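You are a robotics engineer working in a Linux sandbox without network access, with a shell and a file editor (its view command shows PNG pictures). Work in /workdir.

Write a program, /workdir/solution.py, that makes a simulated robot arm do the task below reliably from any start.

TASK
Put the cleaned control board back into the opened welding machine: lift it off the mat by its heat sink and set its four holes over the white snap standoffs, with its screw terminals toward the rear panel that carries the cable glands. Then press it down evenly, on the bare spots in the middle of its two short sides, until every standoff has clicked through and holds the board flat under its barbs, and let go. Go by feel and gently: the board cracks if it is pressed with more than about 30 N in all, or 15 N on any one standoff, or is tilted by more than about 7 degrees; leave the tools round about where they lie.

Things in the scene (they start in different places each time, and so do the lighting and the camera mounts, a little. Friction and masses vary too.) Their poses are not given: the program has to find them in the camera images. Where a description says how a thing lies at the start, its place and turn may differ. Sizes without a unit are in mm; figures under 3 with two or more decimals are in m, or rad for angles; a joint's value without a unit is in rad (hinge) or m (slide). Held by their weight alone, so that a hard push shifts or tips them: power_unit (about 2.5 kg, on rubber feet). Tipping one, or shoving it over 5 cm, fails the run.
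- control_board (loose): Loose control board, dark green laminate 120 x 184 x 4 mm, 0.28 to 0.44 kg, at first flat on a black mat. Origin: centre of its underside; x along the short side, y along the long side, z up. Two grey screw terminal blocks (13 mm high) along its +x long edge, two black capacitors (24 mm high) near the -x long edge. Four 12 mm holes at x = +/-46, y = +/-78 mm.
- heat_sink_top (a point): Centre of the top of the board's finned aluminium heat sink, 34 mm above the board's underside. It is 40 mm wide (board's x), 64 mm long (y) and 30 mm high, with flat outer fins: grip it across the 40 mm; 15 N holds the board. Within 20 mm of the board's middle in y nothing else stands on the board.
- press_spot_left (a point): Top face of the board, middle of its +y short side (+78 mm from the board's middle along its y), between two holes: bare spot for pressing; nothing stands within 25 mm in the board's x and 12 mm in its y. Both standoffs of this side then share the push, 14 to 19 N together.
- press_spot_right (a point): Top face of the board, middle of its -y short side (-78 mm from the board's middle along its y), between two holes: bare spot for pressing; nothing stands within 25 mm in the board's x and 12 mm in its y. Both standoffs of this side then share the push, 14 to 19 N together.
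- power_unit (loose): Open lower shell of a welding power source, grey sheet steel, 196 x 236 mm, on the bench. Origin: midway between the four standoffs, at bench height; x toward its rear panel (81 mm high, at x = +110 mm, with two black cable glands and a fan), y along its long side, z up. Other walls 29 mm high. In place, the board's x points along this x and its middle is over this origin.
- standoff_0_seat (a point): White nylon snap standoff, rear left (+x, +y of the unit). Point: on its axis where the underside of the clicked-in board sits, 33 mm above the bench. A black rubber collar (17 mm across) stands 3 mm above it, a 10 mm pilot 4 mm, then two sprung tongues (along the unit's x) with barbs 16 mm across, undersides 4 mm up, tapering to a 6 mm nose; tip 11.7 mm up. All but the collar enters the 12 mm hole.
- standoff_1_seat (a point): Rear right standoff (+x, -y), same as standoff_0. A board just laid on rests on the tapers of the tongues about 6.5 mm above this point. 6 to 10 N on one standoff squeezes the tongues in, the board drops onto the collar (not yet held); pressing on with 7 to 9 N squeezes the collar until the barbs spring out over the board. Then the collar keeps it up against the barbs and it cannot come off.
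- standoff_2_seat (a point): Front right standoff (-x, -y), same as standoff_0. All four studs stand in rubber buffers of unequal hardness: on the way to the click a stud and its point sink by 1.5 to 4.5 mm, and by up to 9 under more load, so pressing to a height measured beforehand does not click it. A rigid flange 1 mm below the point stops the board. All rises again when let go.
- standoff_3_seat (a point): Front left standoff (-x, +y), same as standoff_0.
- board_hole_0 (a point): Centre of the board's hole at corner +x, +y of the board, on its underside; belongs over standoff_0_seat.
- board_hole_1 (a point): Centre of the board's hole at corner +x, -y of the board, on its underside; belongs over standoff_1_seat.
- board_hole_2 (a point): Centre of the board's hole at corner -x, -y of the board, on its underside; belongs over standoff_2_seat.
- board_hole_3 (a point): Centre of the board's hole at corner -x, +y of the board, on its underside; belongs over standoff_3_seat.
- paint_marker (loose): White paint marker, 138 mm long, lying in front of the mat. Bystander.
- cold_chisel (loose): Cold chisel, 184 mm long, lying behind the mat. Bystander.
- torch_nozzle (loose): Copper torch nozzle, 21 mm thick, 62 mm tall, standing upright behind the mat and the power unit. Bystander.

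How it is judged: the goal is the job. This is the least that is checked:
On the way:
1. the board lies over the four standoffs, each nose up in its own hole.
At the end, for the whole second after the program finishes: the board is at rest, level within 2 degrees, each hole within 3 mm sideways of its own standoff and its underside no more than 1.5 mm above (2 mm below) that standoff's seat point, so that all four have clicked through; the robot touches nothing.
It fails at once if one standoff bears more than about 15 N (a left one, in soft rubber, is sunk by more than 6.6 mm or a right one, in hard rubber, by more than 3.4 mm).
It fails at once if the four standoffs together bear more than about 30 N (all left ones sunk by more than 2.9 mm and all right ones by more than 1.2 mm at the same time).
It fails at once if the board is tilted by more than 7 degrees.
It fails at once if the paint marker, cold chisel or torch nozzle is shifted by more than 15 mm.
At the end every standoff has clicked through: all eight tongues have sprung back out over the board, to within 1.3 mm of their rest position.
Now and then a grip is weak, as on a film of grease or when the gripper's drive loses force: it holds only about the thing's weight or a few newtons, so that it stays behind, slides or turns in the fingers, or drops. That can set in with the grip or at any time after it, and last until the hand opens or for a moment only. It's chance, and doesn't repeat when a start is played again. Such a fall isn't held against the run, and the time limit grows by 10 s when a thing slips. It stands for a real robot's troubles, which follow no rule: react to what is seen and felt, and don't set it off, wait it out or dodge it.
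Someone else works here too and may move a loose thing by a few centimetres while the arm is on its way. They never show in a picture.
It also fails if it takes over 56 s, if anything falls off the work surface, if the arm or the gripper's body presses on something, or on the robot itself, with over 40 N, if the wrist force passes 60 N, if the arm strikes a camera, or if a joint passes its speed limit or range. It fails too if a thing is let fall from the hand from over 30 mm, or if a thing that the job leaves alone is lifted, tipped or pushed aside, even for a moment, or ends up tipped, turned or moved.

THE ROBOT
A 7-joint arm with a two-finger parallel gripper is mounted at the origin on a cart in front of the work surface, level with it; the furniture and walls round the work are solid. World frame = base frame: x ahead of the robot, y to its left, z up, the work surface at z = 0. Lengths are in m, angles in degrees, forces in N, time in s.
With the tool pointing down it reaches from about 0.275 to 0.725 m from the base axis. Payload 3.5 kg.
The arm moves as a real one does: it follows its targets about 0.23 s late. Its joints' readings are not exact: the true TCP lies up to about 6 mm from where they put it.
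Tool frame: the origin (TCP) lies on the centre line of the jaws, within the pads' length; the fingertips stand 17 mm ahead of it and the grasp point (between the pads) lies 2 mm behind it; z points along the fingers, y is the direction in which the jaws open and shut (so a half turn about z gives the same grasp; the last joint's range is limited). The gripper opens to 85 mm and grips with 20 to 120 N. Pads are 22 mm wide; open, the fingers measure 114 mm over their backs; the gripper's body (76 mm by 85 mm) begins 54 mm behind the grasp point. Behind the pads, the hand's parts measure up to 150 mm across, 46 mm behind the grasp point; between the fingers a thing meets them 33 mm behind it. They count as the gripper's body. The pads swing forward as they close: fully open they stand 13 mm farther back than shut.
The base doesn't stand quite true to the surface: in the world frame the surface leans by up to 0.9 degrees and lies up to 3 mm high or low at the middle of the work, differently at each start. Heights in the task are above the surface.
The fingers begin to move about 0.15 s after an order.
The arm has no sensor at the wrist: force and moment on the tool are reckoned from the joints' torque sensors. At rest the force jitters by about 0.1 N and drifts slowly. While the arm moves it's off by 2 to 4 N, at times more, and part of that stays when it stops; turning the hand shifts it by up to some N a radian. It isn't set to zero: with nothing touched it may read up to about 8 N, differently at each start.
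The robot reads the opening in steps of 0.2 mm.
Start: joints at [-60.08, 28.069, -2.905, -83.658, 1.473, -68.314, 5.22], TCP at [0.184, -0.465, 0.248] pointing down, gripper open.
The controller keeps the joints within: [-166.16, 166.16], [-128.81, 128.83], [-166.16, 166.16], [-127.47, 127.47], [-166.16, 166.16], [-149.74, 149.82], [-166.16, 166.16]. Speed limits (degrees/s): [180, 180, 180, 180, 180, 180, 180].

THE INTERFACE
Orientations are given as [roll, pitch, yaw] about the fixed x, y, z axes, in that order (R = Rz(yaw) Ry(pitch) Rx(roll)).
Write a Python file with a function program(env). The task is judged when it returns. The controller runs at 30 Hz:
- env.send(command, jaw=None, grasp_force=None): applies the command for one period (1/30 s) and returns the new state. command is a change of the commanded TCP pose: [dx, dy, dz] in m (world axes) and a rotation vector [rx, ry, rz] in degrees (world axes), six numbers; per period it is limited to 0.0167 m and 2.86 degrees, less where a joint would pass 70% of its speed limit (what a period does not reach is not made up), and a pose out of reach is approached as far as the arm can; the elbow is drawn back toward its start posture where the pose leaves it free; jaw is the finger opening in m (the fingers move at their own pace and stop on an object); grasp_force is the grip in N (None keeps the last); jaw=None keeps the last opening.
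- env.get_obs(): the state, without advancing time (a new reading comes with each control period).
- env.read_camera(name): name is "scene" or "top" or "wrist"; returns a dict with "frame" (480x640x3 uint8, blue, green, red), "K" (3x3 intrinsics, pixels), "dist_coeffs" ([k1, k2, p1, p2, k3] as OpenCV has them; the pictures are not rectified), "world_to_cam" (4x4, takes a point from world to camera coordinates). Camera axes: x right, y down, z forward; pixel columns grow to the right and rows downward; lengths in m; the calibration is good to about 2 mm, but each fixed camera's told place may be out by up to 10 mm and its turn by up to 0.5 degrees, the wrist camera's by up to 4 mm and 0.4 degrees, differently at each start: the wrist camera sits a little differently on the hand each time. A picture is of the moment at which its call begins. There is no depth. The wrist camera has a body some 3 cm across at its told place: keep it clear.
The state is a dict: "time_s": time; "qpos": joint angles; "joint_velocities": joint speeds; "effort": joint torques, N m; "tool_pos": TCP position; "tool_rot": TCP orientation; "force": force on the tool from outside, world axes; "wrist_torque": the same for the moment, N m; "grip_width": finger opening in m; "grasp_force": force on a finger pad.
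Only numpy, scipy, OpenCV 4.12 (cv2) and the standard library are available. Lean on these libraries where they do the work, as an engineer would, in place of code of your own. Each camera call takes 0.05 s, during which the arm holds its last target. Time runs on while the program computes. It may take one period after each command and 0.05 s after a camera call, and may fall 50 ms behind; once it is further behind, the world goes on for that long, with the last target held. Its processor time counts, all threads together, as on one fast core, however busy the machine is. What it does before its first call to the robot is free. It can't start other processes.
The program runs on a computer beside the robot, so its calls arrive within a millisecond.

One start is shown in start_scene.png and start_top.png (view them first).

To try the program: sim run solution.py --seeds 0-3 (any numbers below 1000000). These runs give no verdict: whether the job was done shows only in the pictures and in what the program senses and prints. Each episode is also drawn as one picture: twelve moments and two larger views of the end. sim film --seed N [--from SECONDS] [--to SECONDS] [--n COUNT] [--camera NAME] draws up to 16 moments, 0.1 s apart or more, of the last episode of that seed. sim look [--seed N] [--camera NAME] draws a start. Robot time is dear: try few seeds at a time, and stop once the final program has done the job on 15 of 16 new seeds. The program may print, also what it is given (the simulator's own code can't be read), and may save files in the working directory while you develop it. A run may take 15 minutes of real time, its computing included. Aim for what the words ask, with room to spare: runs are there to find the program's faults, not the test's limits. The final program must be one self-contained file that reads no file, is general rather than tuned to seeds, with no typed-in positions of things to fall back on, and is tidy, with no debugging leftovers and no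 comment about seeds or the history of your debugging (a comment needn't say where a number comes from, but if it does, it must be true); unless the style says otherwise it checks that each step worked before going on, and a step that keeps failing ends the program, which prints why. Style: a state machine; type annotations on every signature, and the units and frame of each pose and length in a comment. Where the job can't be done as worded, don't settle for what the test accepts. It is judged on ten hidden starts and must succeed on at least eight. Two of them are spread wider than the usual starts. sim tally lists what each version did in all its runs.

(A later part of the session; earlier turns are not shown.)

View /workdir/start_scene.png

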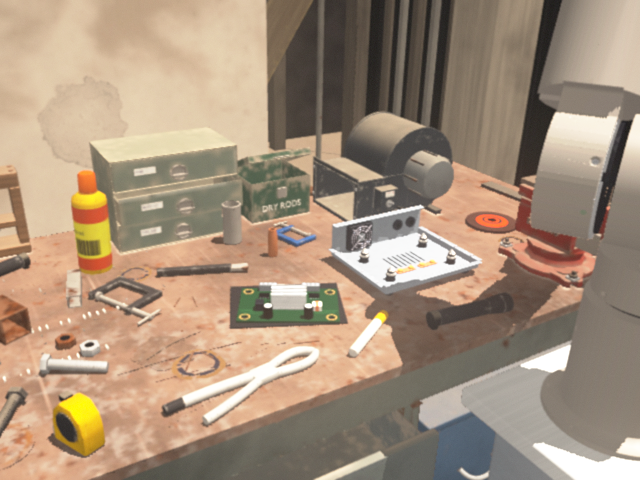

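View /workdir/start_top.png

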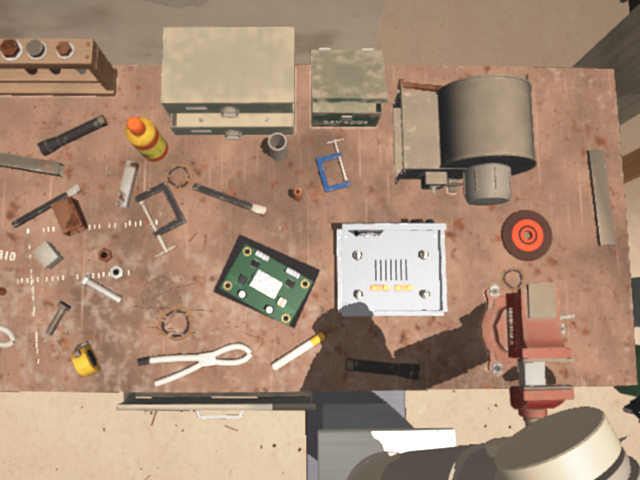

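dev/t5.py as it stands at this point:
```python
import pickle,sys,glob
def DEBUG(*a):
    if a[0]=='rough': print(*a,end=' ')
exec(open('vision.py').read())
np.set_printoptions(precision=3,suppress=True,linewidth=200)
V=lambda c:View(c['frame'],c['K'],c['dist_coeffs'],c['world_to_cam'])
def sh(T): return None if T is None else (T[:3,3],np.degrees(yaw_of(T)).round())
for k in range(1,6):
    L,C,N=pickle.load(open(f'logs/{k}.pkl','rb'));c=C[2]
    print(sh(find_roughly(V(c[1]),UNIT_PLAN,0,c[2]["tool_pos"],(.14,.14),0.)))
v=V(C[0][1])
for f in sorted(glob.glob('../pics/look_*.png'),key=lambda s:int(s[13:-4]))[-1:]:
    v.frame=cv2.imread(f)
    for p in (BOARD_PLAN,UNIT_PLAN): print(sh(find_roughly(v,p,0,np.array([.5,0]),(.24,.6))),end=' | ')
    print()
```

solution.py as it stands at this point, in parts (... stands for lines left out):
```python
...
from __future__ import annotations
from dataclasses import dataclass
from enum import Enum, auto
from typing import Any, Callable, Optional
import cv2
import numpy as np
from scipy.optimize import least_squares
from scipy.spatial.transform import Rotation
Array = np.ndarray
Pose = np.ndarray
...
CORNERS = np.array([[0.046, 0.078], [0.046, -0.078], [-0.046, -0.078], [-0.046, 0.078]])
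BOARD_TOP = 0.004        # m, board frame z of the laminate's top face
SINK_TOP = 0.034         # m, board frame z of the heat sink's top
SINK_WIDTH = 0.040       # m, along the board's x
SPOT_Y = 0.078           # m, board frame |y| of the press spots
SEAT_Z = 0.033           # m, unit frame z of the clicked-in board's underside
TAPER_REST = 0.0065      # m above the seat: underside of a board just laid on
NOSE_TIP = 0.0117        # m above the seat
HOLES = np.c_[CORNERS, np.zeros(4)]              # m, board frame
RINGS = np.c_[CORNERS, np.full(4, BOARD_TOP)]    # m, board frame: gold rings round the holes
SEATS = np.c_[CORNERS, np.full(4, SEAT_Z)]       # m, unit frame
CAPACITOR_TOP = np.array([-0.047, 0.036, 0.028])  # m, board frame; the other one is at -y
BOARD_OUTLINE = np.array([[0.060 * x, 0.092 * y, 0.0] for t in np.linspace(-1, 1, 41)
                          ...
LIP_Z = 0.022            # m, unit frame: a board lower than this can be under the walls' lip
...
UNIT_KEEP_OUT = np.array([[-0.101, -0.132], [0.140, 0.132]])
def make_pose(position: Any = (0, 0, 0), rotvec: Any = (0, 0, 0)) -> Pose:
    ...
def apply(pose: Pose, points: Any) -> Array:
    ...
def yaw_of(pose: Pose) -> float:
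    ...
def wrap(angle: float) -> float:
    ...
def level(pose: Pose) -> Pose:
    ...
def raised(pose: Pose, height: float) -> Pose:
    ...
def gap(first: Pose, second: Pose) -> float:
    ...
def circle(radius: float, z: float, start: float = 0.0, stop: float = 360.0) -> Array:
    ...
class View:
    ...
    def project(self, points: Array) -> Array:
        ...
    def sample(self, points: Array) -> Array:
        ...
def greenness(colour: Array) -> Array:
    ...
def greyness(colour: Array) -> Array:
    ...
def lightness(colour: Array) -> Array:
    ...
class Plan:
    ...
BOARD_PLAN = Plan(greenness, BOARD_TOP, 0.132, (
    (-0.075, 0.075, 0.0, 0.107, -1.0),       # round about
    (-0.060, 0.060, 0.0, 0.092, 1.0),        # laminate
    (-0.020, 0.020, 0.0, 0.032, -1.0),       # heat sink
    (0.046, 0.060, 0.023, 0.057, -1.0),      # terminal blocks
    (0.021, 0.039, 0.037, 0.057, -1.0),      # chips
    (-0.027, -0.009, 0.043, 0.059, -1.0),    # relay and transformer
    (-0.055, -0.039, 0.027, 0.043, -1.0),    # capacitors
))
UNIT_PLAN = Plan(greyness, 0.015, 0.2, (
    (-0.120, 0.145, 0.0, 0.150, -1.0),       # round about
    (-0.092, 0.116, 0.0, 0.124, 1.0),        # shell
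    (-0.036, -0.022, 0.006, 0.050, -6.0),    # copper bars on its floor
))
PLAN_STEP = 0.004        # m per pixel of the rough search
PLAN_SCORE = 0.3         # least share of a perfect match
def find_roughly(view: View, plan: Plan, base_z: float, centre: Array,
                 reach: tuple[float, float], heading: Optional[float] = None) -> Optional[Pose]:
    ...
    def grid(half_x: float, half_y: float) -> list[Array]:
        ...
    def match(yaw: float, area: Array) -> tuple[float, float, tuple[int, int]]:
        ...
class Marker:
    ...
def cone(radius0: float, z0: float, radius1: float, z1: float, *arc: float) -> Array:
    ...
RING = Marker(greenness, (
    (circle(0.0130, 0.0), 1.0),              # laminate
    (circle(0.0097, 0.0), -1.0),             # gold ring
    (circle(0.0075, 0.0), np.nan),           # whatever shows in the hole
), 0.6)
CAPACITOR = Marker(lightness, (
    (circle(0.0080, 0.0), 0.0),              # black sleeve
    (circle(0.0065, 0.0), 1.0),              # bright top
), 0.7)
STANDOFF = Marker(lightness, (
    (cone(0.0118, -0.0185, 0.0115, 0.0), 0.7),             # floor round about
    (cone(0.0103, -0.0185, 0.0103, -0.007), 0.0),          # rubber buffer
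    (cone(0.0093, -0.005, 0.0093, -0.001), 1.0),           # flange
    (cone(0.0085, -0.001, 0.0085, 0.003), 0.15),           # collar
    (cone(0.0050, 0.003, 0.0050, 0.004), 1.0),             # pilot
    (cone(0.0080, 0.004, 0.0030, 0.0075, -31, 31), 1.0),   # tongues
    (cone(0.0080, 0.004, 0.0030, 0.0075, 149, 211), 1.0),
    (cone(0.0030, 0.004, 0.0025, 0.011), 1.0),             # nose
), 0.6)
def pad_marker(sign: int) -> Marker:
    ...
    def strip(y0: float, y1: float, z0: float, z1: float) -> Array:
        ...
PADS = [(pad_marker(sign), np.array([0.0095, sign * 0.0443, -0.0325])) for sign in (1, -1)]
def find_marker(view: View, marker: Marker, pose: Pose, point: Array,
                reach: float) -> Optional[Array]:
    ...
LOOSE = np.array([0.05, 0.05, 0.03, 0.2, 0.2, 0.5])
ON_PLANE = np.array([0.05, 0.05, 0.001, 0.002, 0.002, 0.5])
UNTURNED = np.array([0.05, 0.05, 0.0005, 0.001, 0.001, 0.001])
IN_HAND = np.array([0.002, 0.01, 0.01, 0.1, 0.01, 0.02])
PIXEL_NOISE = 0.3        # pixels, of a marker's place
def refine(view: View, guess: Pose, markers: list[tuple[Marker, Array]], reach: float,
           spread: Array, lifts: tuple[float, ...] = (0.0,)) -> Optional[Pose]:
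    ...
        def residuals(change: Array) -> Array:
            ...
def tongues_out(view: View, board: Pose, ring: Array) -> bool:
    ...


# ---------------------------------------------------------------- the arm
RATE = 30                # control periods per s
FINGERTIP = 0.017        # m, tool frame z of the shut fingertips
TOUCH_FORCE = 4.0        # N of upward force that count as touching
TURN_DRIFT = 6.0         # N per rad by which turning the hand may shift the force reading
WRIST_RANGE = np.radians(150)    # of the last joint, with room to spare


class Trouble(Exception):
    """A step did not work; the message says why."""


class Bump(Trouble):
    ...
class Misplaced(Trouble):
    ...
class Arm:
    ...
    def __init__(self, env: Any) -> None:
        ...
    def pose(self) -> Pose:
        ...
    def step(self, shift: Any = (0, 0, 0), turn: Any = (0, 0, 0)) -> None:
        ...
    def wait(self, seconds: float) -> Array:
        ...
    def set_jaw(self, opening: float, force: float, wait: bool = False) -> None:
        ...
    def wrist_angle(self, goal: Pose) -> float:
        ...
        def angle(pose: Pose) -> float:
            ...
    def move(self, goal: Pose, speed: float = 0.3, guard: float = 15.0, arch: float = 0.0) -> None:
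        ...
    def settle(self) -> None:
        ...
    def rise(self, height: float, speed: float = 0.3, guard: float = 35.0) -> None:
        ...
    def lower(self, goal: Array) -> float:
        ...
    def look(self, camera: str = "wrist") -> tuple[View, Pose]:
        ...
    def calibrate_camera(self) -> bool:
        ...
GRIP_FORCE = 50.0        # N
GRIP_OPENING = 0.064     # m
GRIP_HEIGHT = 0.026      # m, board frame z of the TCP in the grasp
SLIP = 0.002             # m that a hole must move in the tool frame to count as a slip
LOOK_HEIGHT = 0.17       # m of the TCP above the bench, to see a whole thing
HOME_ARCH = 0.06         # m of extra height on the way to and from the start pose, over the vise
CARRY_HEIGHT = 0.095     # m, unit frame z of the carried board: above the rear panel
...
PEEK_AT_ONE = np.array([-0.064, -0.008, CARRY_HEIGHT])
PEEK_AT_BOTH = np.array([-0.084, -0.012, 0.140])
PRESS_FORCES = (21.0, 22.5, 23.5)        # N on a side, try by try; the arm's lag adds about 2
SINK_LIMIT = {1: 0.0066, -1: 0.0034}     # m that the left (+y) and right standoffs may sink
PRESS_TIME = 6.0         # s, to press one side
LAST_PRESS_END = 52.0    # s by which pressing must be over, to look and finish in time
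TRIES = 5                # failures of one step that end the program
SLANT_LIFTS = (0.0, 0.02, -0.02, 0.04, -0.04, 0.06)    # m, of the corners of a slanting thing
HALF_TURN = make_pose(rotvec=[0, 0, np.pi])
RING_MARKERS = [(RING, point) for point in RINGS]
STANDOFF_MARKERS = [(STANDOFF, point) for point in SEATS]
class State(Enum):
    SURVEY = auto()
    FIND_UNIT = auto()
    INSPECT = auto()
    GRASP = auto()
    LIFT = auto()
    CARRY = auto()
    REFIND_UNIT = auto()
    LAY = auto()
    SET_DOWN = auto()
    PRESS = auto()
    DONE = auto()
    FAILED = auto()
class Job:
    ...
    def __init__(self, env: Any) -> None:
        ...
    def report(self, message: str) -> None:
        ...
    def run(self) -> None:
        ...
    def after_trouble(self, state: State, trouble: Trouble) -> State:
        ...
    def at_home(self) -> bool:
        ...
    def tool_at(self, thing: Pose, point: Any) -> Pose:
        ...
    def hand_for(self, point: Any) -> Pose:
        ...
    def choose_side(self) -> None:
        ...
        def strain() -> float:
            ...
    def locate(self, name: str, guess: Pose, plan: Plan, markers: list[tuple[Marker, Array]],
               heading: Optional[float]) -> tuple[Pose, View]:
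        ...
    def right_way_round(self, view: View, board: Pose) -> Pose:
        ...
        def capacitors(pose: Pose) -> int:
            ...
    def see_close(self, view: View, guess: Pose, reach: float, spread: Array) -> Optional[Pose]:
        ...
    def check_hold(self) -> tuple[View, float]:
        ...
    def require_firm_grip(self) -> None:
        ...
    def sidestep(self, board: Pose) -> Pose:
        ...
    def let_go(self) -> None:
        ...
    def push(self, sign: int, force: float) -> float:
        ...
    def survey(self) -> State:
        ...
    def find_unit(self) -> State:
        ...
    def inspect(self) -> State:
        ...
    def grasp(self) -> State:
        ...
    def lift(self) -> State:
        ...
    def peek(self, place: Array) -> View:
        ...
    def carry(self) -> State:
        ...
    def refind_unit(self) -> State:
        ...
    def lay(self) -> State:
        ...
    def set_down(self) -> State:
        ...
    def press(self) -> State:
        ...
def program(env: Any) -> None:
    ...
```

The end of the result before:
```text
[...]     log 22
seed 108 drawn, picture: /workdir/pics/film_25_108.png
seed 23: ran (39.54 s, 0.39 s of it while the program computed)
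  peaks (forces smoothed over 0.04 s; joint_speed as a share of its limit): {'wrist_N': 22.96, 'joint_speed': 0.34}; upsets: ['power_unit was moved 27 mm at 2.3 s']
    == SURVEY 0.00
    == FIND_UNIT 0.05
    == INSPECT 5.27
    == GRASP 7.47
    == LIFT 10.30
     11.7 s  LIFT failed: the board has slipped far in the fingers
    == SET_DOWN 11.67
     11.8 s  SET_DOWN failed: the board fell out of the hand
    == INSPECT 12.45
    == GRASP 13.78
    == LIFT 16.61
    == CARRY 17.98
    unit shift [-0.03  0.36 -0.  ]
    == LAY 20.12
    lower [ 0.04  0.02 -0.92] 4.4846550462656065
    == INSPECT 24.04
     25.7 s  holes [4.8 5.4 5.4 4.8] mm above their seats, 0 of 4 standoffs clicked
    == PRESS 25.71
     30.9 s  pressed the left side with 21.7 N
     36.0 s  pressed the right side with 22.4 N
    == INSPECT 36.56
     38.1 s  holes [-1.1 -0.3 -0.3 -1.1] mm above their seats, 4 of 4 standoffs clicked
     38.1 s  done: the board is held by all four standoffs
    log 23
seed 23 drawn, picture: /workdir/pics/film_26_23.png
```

```bash
cd /workdir; sed -i 's/# of the last joint, with room to spare/# rad, of the last joint, with room to spare/' dev/task.py solution.py; grep -c DEBUG solution.py; sim run solution.py --seeds 5000-5007
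```

```text
0
seed 5000: ran (33.78 s, 0.5 s of it while the program computed)
  peaks (forces smoothed over 0.04 s; joint_speed as a share of its limit): {'wrist_N': 23.16, 'joint_speed': 0.22}; upsets: ['power_unit was moved 32 mm at 2.3 s']
  printed:
     20.0 s  holes [4.8 5.1 5.2 4.9] mm above their seats, 0 of 4 standoffs clicked
     25.2 s  pressed the left side with 21.9 N
     30.4 s  pressed the right side with 22.5 N
     32.4 s  holes [-0.9 -0.7 -0.7 -0.9] mm above their seats, 4 of 4 standoffs clicked
     32.4 s  done: the board is held by all four standoffs
seed 5001: ran (33.16 s, 0.42 s of it while the program computed)
  peaks (forces smoothed over 0.04 s; joint_speed as a share of its limit): {'wrist_N': 22.9, 'joint_speed': 0.31}
  printed:
     19.2 s  holes [4.9 5.2 5.3 4.9] mm above their seats, 0 of 4 standoffs clicked
     24.5 s  pressed the left side with 21.8 N
     29.7 s  pressed the right side with 22.4 N
     31.8 s  holes [-1.1 -0.7 -0.6 -0.9] mm above their seats, 4 of 4 standoffs clicked
     31.8 s  done: the board is held by all four standoffs
seed 5002: ran (37.48 s, 0.52 s of it while the program computed)
  peaks (forces smoothed over 0.04 s; joint_speed as a share of its limit): {'wrist_N': 22.89, 'joint_speed': 0.23}; upsets: ['power_unit was moved 31 mm at 2.5 s']
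  printed:
     10.4 s  the board has slipped by 7 mm in the fingers
     10.4 s  LIFT failed: the grip is weak
     23.5 s  holes [4.5 4.9 4.9 4.5] mm above their seats, 0 of 4 standoffs clicked
     28.7 s  pressed the left side with 21.8 N
     33.9 s  pressed the right side with 22.4 N
     36.0 s  holes [-1.3 -0.9 -0.9 -1.3] mm above their seats, 4 of 4 standoffs clicked
     36.0 s  done: the board is held by all four standoffs
seed 5003: ran (33.53 s, 0.53 s of it while the program computed)
  peaks (forces smoothed over 0.04 s; joint_speed as a share of its limit): {'wrist_N': 23.32, 'joint_speed': 0.22}; upsets: ['power_unit was moved 25 mm at 2.7 s']
  printed:
     19.7 s  holes [4.9 5.4 5.5 5. ] mm above their seats, 0 of 4 standoffs clicked
     24.8 s  pressed the left side with 21.9 N
     30.0 s  pressed the right side with 22.6 N
     32.2 s  holes [-0.9 -0.5 -0.5 -1. ] mm above their seats, 4 of 4 standoffs clicked
     32.2 s  done: the board is held by all four standoffs
seed 5004: ran (32.72 s, 0.19 s of it while the program computed)
  peaks (forces smoothed over 0.04 s; joint_speed as a share of its limit): {'wrist_N': 23.39, 'joint_speed': 0.23}
  printed:
     19.2 s  holes [4.4 5.3 5.4 4.5] mm above their seats, 0 of 4 standoffs clicked
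     24.3 s  pressed the left side with 21.9 N
     29.4 s  pressed the right side with 22.6 N
     31.4 s  holes [-1.4 -0.6 -0.5 -1.3] mm above their seats, 4 of 4 standoffs clicked
     31.4 s  done: the board is held by all four standoffs
seed 5005: ran (31.77 s, 0.23 s of it while the program computed)
  peaks (forces smoothed over 0.04 s; joint_speed as a share of its limit): {'wrist_N': 23.82, 'joint_speed': 0.27}
  printed:
     17.9 s  holes [4.8 5.5 5.4 4.8] mm above their seats, 0 of 4 standoffs clicked
     23.1 s  pressed the left side with 21.8 N
     28.4 s  pressed the right side with 22.5 N
     30.4 s  holes [-1.1 -0.4 -0.4 -1.1] mm above their seats, 4 of 4 standoffs clicked
     30.4 s  done: the board is held by all four standoffs
seed 5006: ran (33.41 s, 0.31 s of it while the program computed)
  peaks (forces smoothed over 0.04 s; joint_speed as a share of its limit): {'wrist_N': 23.33, 'joint_speed': 0.39}
  printed:
     19.7 s  holes [4.2 5.  5.1 4.3] mm above their seats, 0 of 4 standoffs clicked
     24.9 s  pressed the left side with 21.8 N
     30.1 s  pressed the right side with 22.7 N
     32.1 s  holes [-1.5 -0.8 -0.8 -1.4] mm above their seats, 4 of 4 standoffs clicked
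     32.1 s  done: the board is held by all four standoffs
seed 5007: ran (32.78 s, 0.28 s of it while the program computed)
  peaks (forces smoothed over 0.04 s; joint_speed as a share of its limit): {'wrist_N': 22.76, 'joint_speed': 0.2}
  printed:
     18.5 s  holes [4.6 5.1 5.4 4.8] mm above their seats, 0 of 4 standoffs clicked
     23.9 s  pressed the left side with 21.9 N
     29.3 s  pressed the right side with 22.2 N
     31.4 s  holes [-1.3 -0.7 -0.6 -1.2] mm above their seats, 4 of 4 standoffs clicked
     31.4 s  done: the board is held by all four standoffs
seed 5000 drawn, picture: /workdir/pics/film_34_5000.png
seed 5001 drawn, picture: /workdir/pics/film_34_5001.png
seed 5002 drawn, picture: /workdir/pics/film_34_5002.png
seed 5003 drawn, picture: /workdir/pics/film_34_5003.png
seed 5004 drawn, picture: /workdir/pics/film_34_5004.png
seed 5005 drawn, picture: /workdir/pics/film_34_5005.png
seed 5006 drawn, picture: /workdir/pics/film_34_5006.png
seed 5007 drawn, picture: /workdir/pics/film_34_5007.png
8 run
```

```bash
cd /workdir; sim run solution.py --seeds 5008-5015 | grep -v drawn
```

View /workdir/pics/film_34_5002.png

```text
seed 5008: ran (32.85 s, 0.45 s of it while the program computed)
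  peaks (forces smoothed over 0.04 s; joint_speed as a share of its limit): {'wrist_N': 22.99, 'joint_speed': 0.25}
  printed:
     18.9 s  holes [4.7 5.2 5.  4.5] mm above their seats, 0 of 4 standoffs clicked
     24.3 s  pressed the left side with 21.8 N
     29.4 s  pressed the right side with 22.2 N
     31.5 s  holes [-1.1 -0.7 -0.8 -1.3] mm above their seats, 4 of 4 standoffs clicked
     31.5 s  done: the board is held by all four standoffs
seed 5009: ran (34.4 s, 0.55 s of it while the program computed)
  peaks (forces smoothed over 0.04 s; joint_speed as a share of its limit): {'wrist_N': 23.04, 'joint_speed': 0.18}; upsets: ['power_unit was moved 29 mm at 2.6 s']
  printed:
     20.4 s  holes [4.7 5.1 5.3 4.8] mm above their seats, 0 of 4 standoffs clicked
     25.6 s  pressed the left side with 21.9 N
     30.9 s  pressed the right side with 22.3 N
     33.0 s  holes [-0.9 -0.7 -0.9 -1.1] mm above their seats, 4 of 4 standoffs clicked
     33.0 s  done: the board is held by all four standoffs
seed 5010: ran (32.13 s, 0.3 s of it while the program computed)
  peaks (forces smoothed over 0.04 s; joint_speed as a share of its limit): {'wrist_N': 23.13, 'joint_speed': 0.19}; upsets: ['power_unit was moved 34 mm at 2.5 s']
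  printed:
     18.4 s  holes [5.2 5.5 5.5 5.2] mm above their seats, 0 of 4 standoffs clicked
     23.4 s  pressed the left side with 21.8 N
     28.7 s  pressed the right side with 22.6 N
     30.7 s  holes [-0.6 -0.4 -0.4 -0.6] mm above their seats, 4 of 4 standoffs clicked
     30.7 s  done: the board is held by all four standoffs
seed 5011: ran (33.67 s, 0.41 s of it while the program computed)
  peaks (forces smoothed over 0.04 s; joint_speed as a share of its limit): {'wrist_N': 23.35, 'joint_speed': 0.21}
  printed:
     19.8 s  holes [5.2 5.6 5.5 5.1] mm above their seats, 0 of 4 standoffs clicked
     25.0 s  pressed the left side with 21.8 N
     30.2 s  pressed the right side with 22.4 N
     32.3 s  holes [-0.8 -0.5 -0.4 -0.7] mm above their seats, 4 of 4 standoffs clicked
     32.3 s  done: the board is held by all four standoffs
seed 5012: ran (32.62 s, 0.16 s of it while the program computed)
  peaks (forces smoothed over 0.04 s; joint_speed as a share of its limit): {'wrist_N': 22.87, 'joint_speed': 0.41}
  printed:
     12.9 s  the board has slipped by 4 mm in the fingers
     18.6 s  holes [4.  5.1 5.2 4.1] mm above their seats, 0 of 4 standoffs clicked
     23.9 s  pressed the left side with 21.9 N
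     29.2 s  pressed the right side with 22.3 N
     31.2 s  holes [-1.8 -0.8 -0.8 -1.8] mm above their seats, 4 of 4 standoffs clicked
     31.2 s  done: the board is held by all four standoffs
seed 5013: ran (32.8 s, 0.2 s of it while the program computed)
  peaks (forces smoothed over 0.04 s; joint_speed as a share of its limit): {'wrist_N': 23.49, 'joint_speed': 0.23}; upsets: ['power_unit was moved 25 mm at 2.6 s']
  printed:
     19.3 s  holes [5.3 5.4 5.4 5.4] mm above their seats, 0 of 4 standoffs clicked
     24.3 s  pressed the left side with 22.0 N
     29.4 s  pressed the right side with 22.8 N
     31.3 s  holes [-0.4 -0.4 -0.4 -0.4] mm above their seats, 4 of 4 standoffs clicked
     31.3 s  done: the board is held by all four standoffs
seed 5014: ran (31.97 s, 0.34 s of it while the program computed)
  peaks (forces smoothed over 0.04 s; joint_speed as a share of its limit): {'wrist_N': 22.93, 'joint_speed': 0.5}
  printed:
     18.0 s  holes [4.4 5.6 5.5 4.3] mm above their seats, 0 of 4 standoffs clicked
     23.4 s  pressed the left side with 21.8 N
     28.6 s  pressed the right side with 22.4 N
     30.5 s  holes [-1.3 -0.3 -0.4 -1.3] mm above their seats, 4 of 4 standoffs clicked
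     30.5 s  done: the board is held by all four standoffs
seed 5015: ran (33.12 s, 0.68 s of it while the program computed)
  peaks (forces smoothed over 0.04 s; joint_speed as a share of its limit): {'wrist_N': 22.77, 'joint_speed': 0.23}; upsets: ['power_unit was moved 31 mm at 2.9 s']
  printed:
     19.2 s  holes [4.8 5.3 5.5 5. ] mm above their seats, 0 of 4 standoffs clicked
     24.3 s  pressed the left side with 21.9 N
     29.6 s  pressed the right side with 22.1 N
     31.6 s  holes [-0.8 -0.5 -0.4 -0.8] mm above their seats, 4 of 4 standoffs clicked
     31.6 s  done: the board is held by all four standoffs
8 run
```

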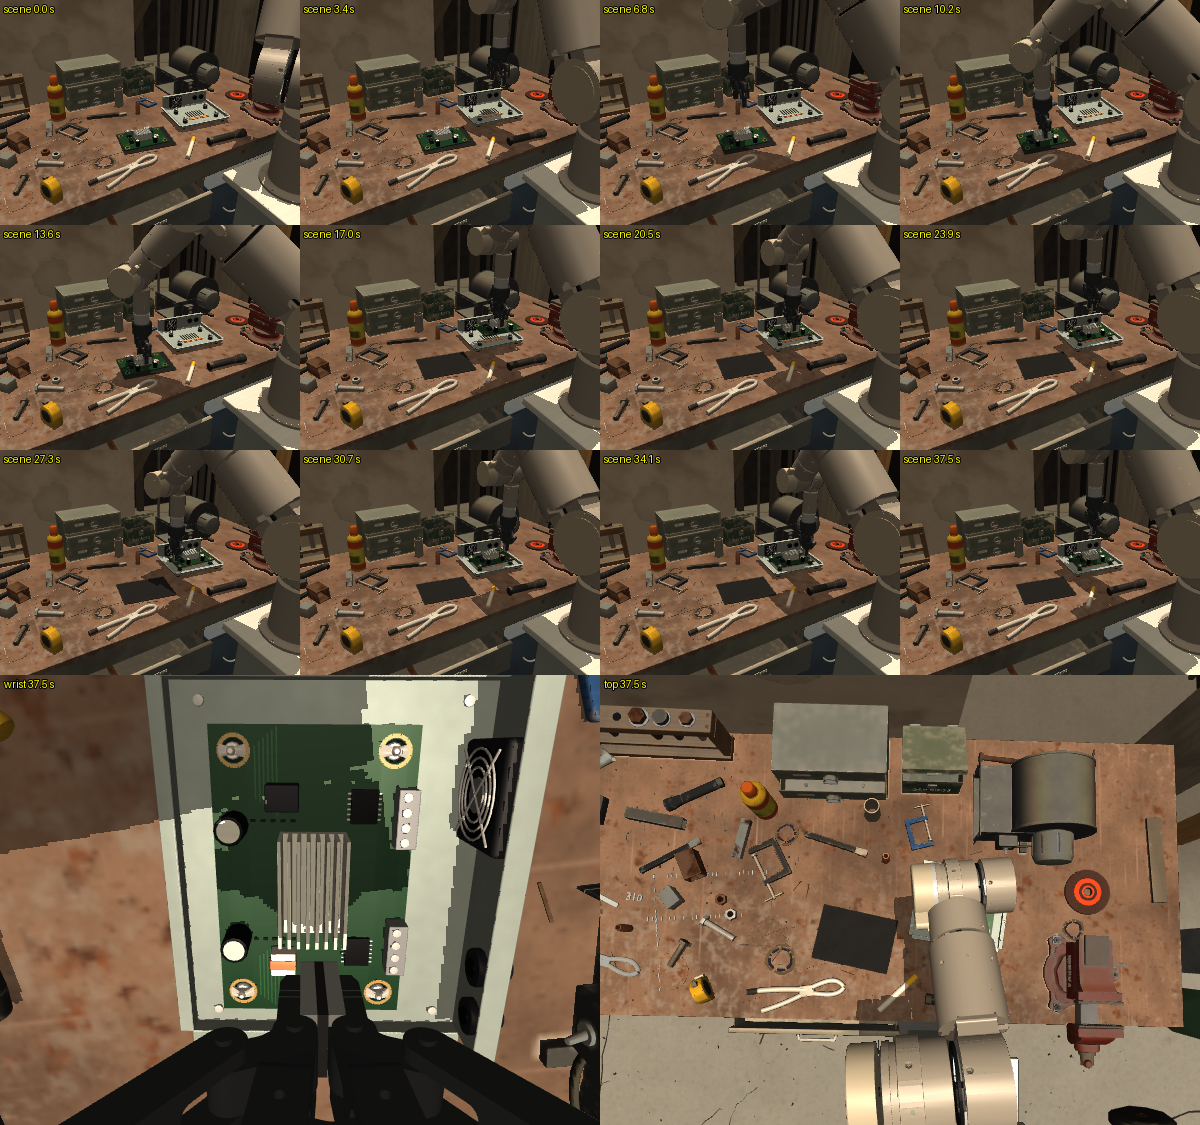

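```bash
cd /workdir; python3 - <<'E'
import cv2,glob,numpy as np
F=sorted(glob.glob('pics/film_*_50??.png'),key=lambda s:s[-8:]);print(len(F))
I=[cv2.resize(cv2.imread(f)[690:1050,160:460],None,fx=1.15,fy=1.15) for f in F]
cv2.imwrite('m.png',np.vstack([np.hstack(I[i:i+4]) for i in range(0,16,4)]))
E
sim tally solution.py | tail -15; rm -f m2.png m3.png
```

View /workdir/m.png

```text
16
versions 1-5: 8 runs
version 6, dev/dev.py: 4 runs, on seeds 5,108,117,123; peak wrist force 24 N, highest fall 0 mm, largest shift of a thing to be left alone 0 mm
version 7, dev/ia.py: 1 runs, on seeds 10; peak wrist force 9 N, highest fall 39 mm, largest shift of a thing to be left alone 0 mm
version 8, dev/ib.py: 1 runs, on seeds 11; peak wrist force 23 N, highest fall 33 mm, largest shift of a thing to be left alone 0 mm
version 9, dev/ic.py: 1 runs, on seeds 12; peak wrist force 23 N, highest fall 0 mm, largest shift of a thing to be left alone 0 mm
version 10, dev/id.py: 1 runs, on seeds 13; peak wrist force 23 N, highest fall 16 mm, largest shift of a thing to be left alone 0 mm
version 11, dev/ia.py: 2 runs, on seeds 10,16; peak wrist force 24 N, highest fall 42 mm, largest shift of a thing to be left alone 0 mm
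version 12, dev/ib.py: 1 runs, on seeds 14; peak wrist force 23 N, highest fall 39 mm, largest shift of a thing to be left alone 134 mm
version 13, dev/ic.py: 1 runs, on seeds 15; peak wrist force 24 N, highest fall 34 mm, largest shift of a thing to be left alone 0 mm
version 14, dev/dev.py: 4 runs, on seeds 1,20-22; peak wrist force 23 N, highest fall 0 mm, largest shift of a thing to be left alone 0 mm
version 15, dev/ie.py: 1 runs, on seeds 108; peak wrist force 24 N, highest fall 0 mm, largest shift of a thing to be left alone 0 mm
version 16, dev/if.py: 1 runs, on seeds 23; peak wrist force 23 N, highest fall 9 mm, largest shift of a thing to be left alone 0 mm
version 17, solution.py as it stands: 16 runs, on seeds 5000-5015; peak wrist force 24 N, highest fall 0 mm, largest shift of a thing to be left alone 0 mm
```

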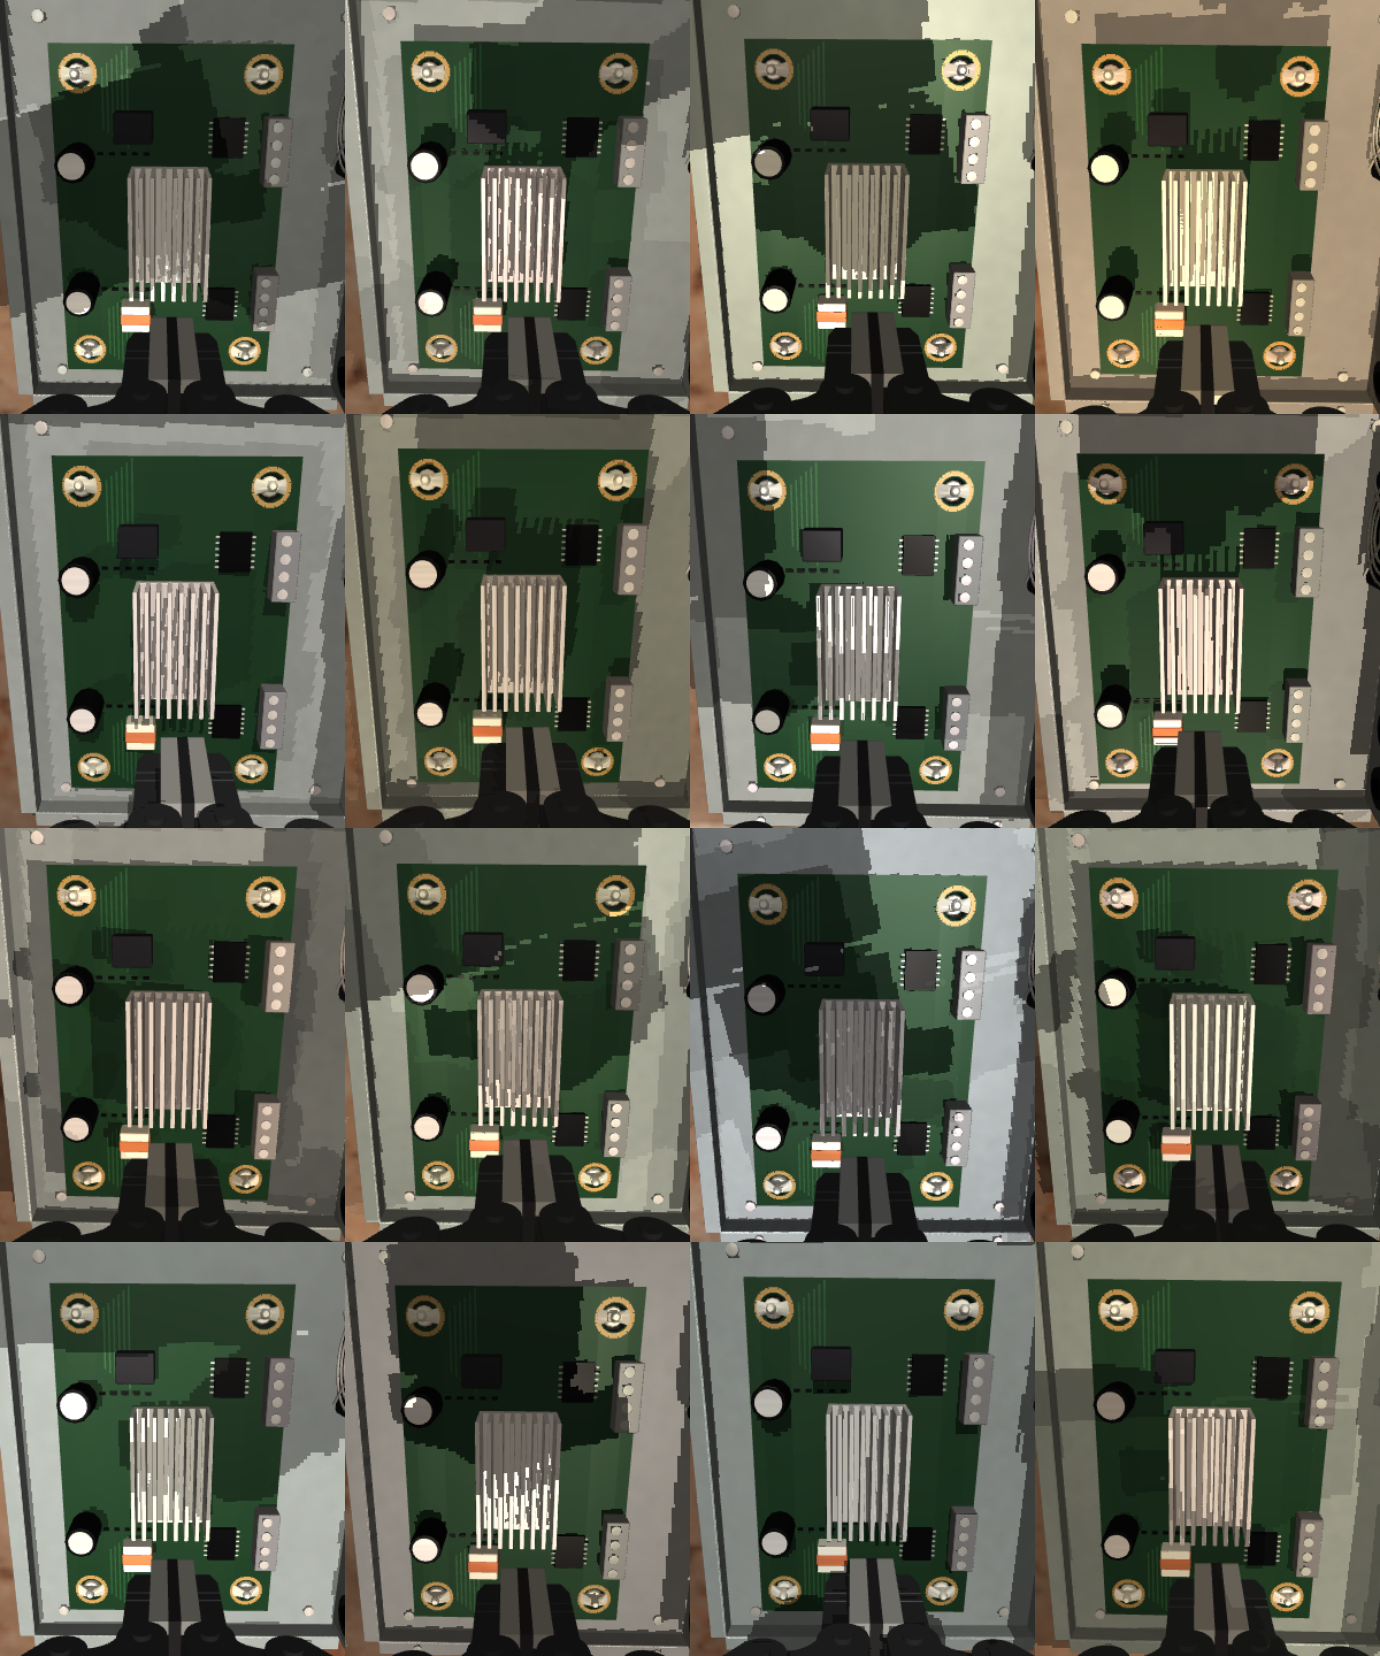

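```bash
cd /workdir; sim film --seed 14 --from 12.4 --to 14.2 --n 12 --camera scene; rm pics/look_*; for s in 5003 5005 5007 $(seq 200 239); do sim look --seed $s --camera top >/dev/null; done; cd dev; python3 - <<'E'
import pickle,glob,os
S=[]
def DEBUG(*a): S.append(round(float(a[1]),2))
exec(open('vision.py').read())
L,C,N=pickle.load(open('logs/23.pkl','rb'));c=[c for n,c,o in C if n=='top'][0]
v=View(c['frame'],c['K'],c['dist_coeffs'],c['world_to_cam']);R=[]
for f in sorted(glob.glob('../pics/look_*.png'),key=os.path.getmtime):
    v.frame=cv2.imread(f);S.clear();b,u=[find_roughly(v,p,0,np.array([.5,0]),(.24,.6)) for p in(BOARD_PLAN,UNIT_PLAN)]
    col=np.median(v.sample(apply(u,np.dstack([*np.mgrid[-.08:.08:.01,-.1:.1:.01],np.full((16,20),.01)]))).reshape(-1,3),0)
    R.append((*S,round(np.degrees(yaw_of(b))),round(np.degrees(yaw_of(u))),round(float((col[2]-col[0])/col.sum()),3)))
print(R[:3]);R=np.array(R);print(R.min(0),R.max(0))
E
```

```text
picture: /workdir/pics/part_0_14.png
[(0.59, 0.68, 0, -6, 0.063), (0.74, 0.82, -6, 4, 0.024), (0.74, 0.83, 2, 2, 0.02)]
[ 5.9e-01  6.8e-01 -3.2e+01 -8.0e+00 -6.0e-03] [ 0.77   0.85  30.    12.     0.063]
```

View /workdir/pics/part_0_14.png

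View /workdir/pics/film_18_14.png

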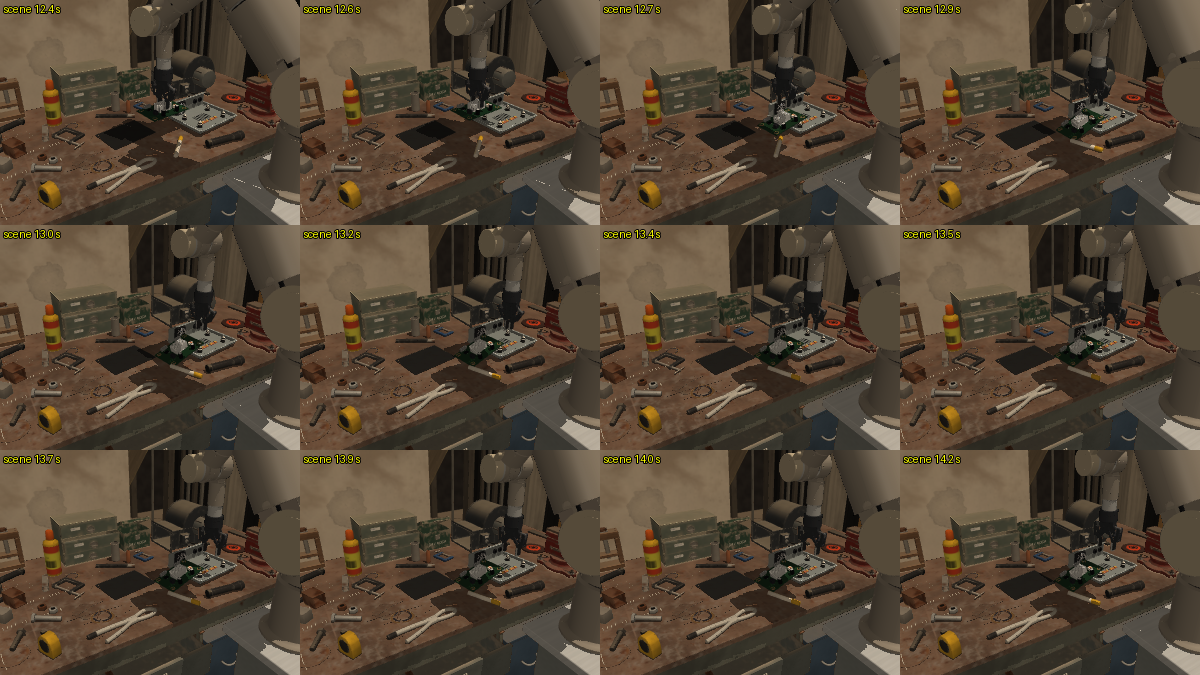

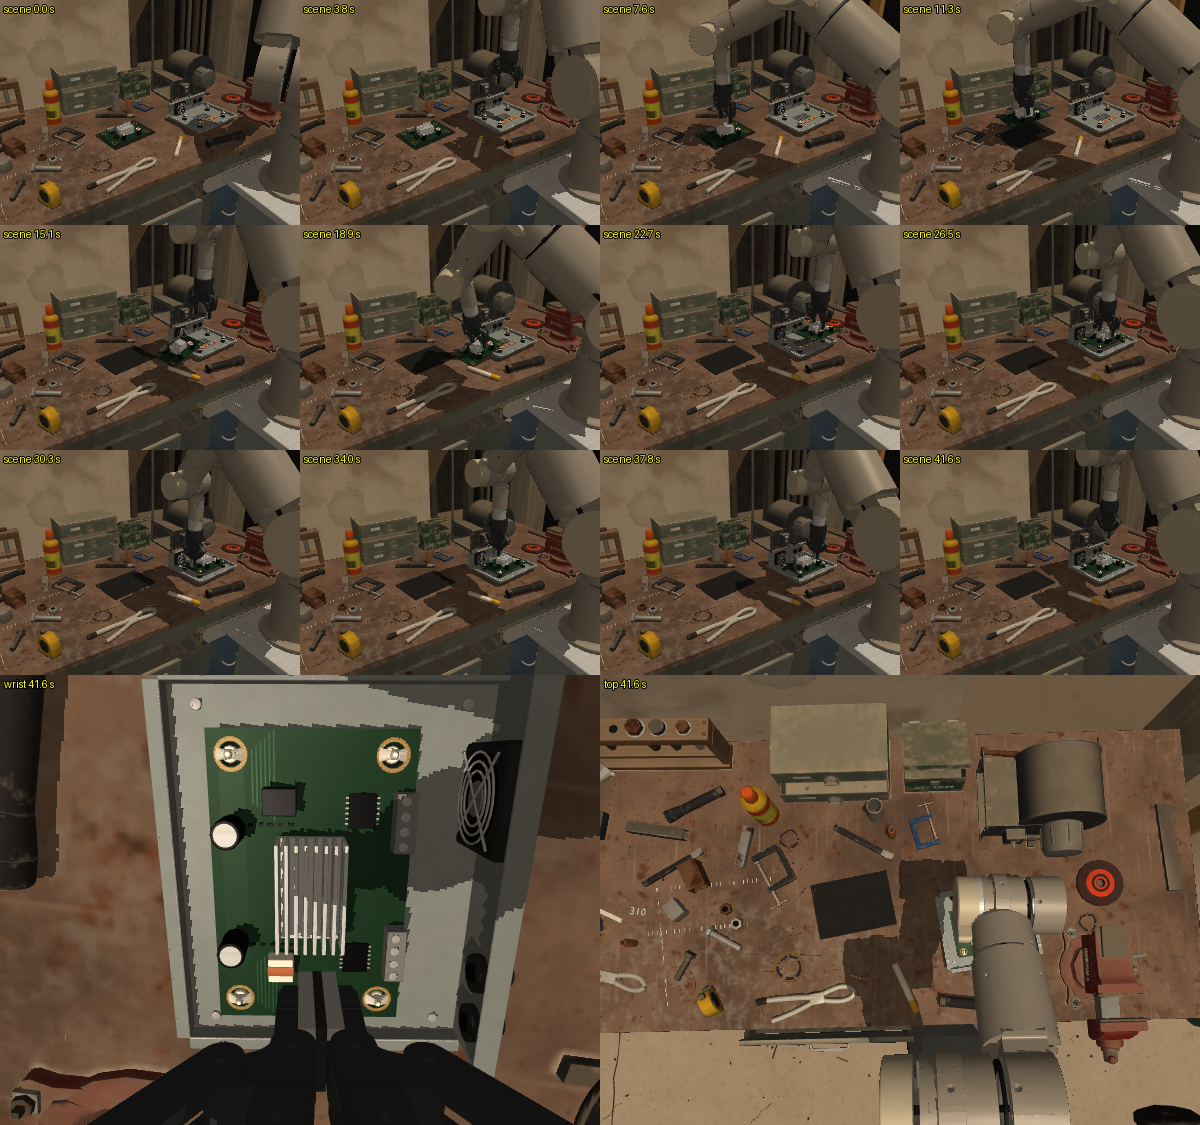

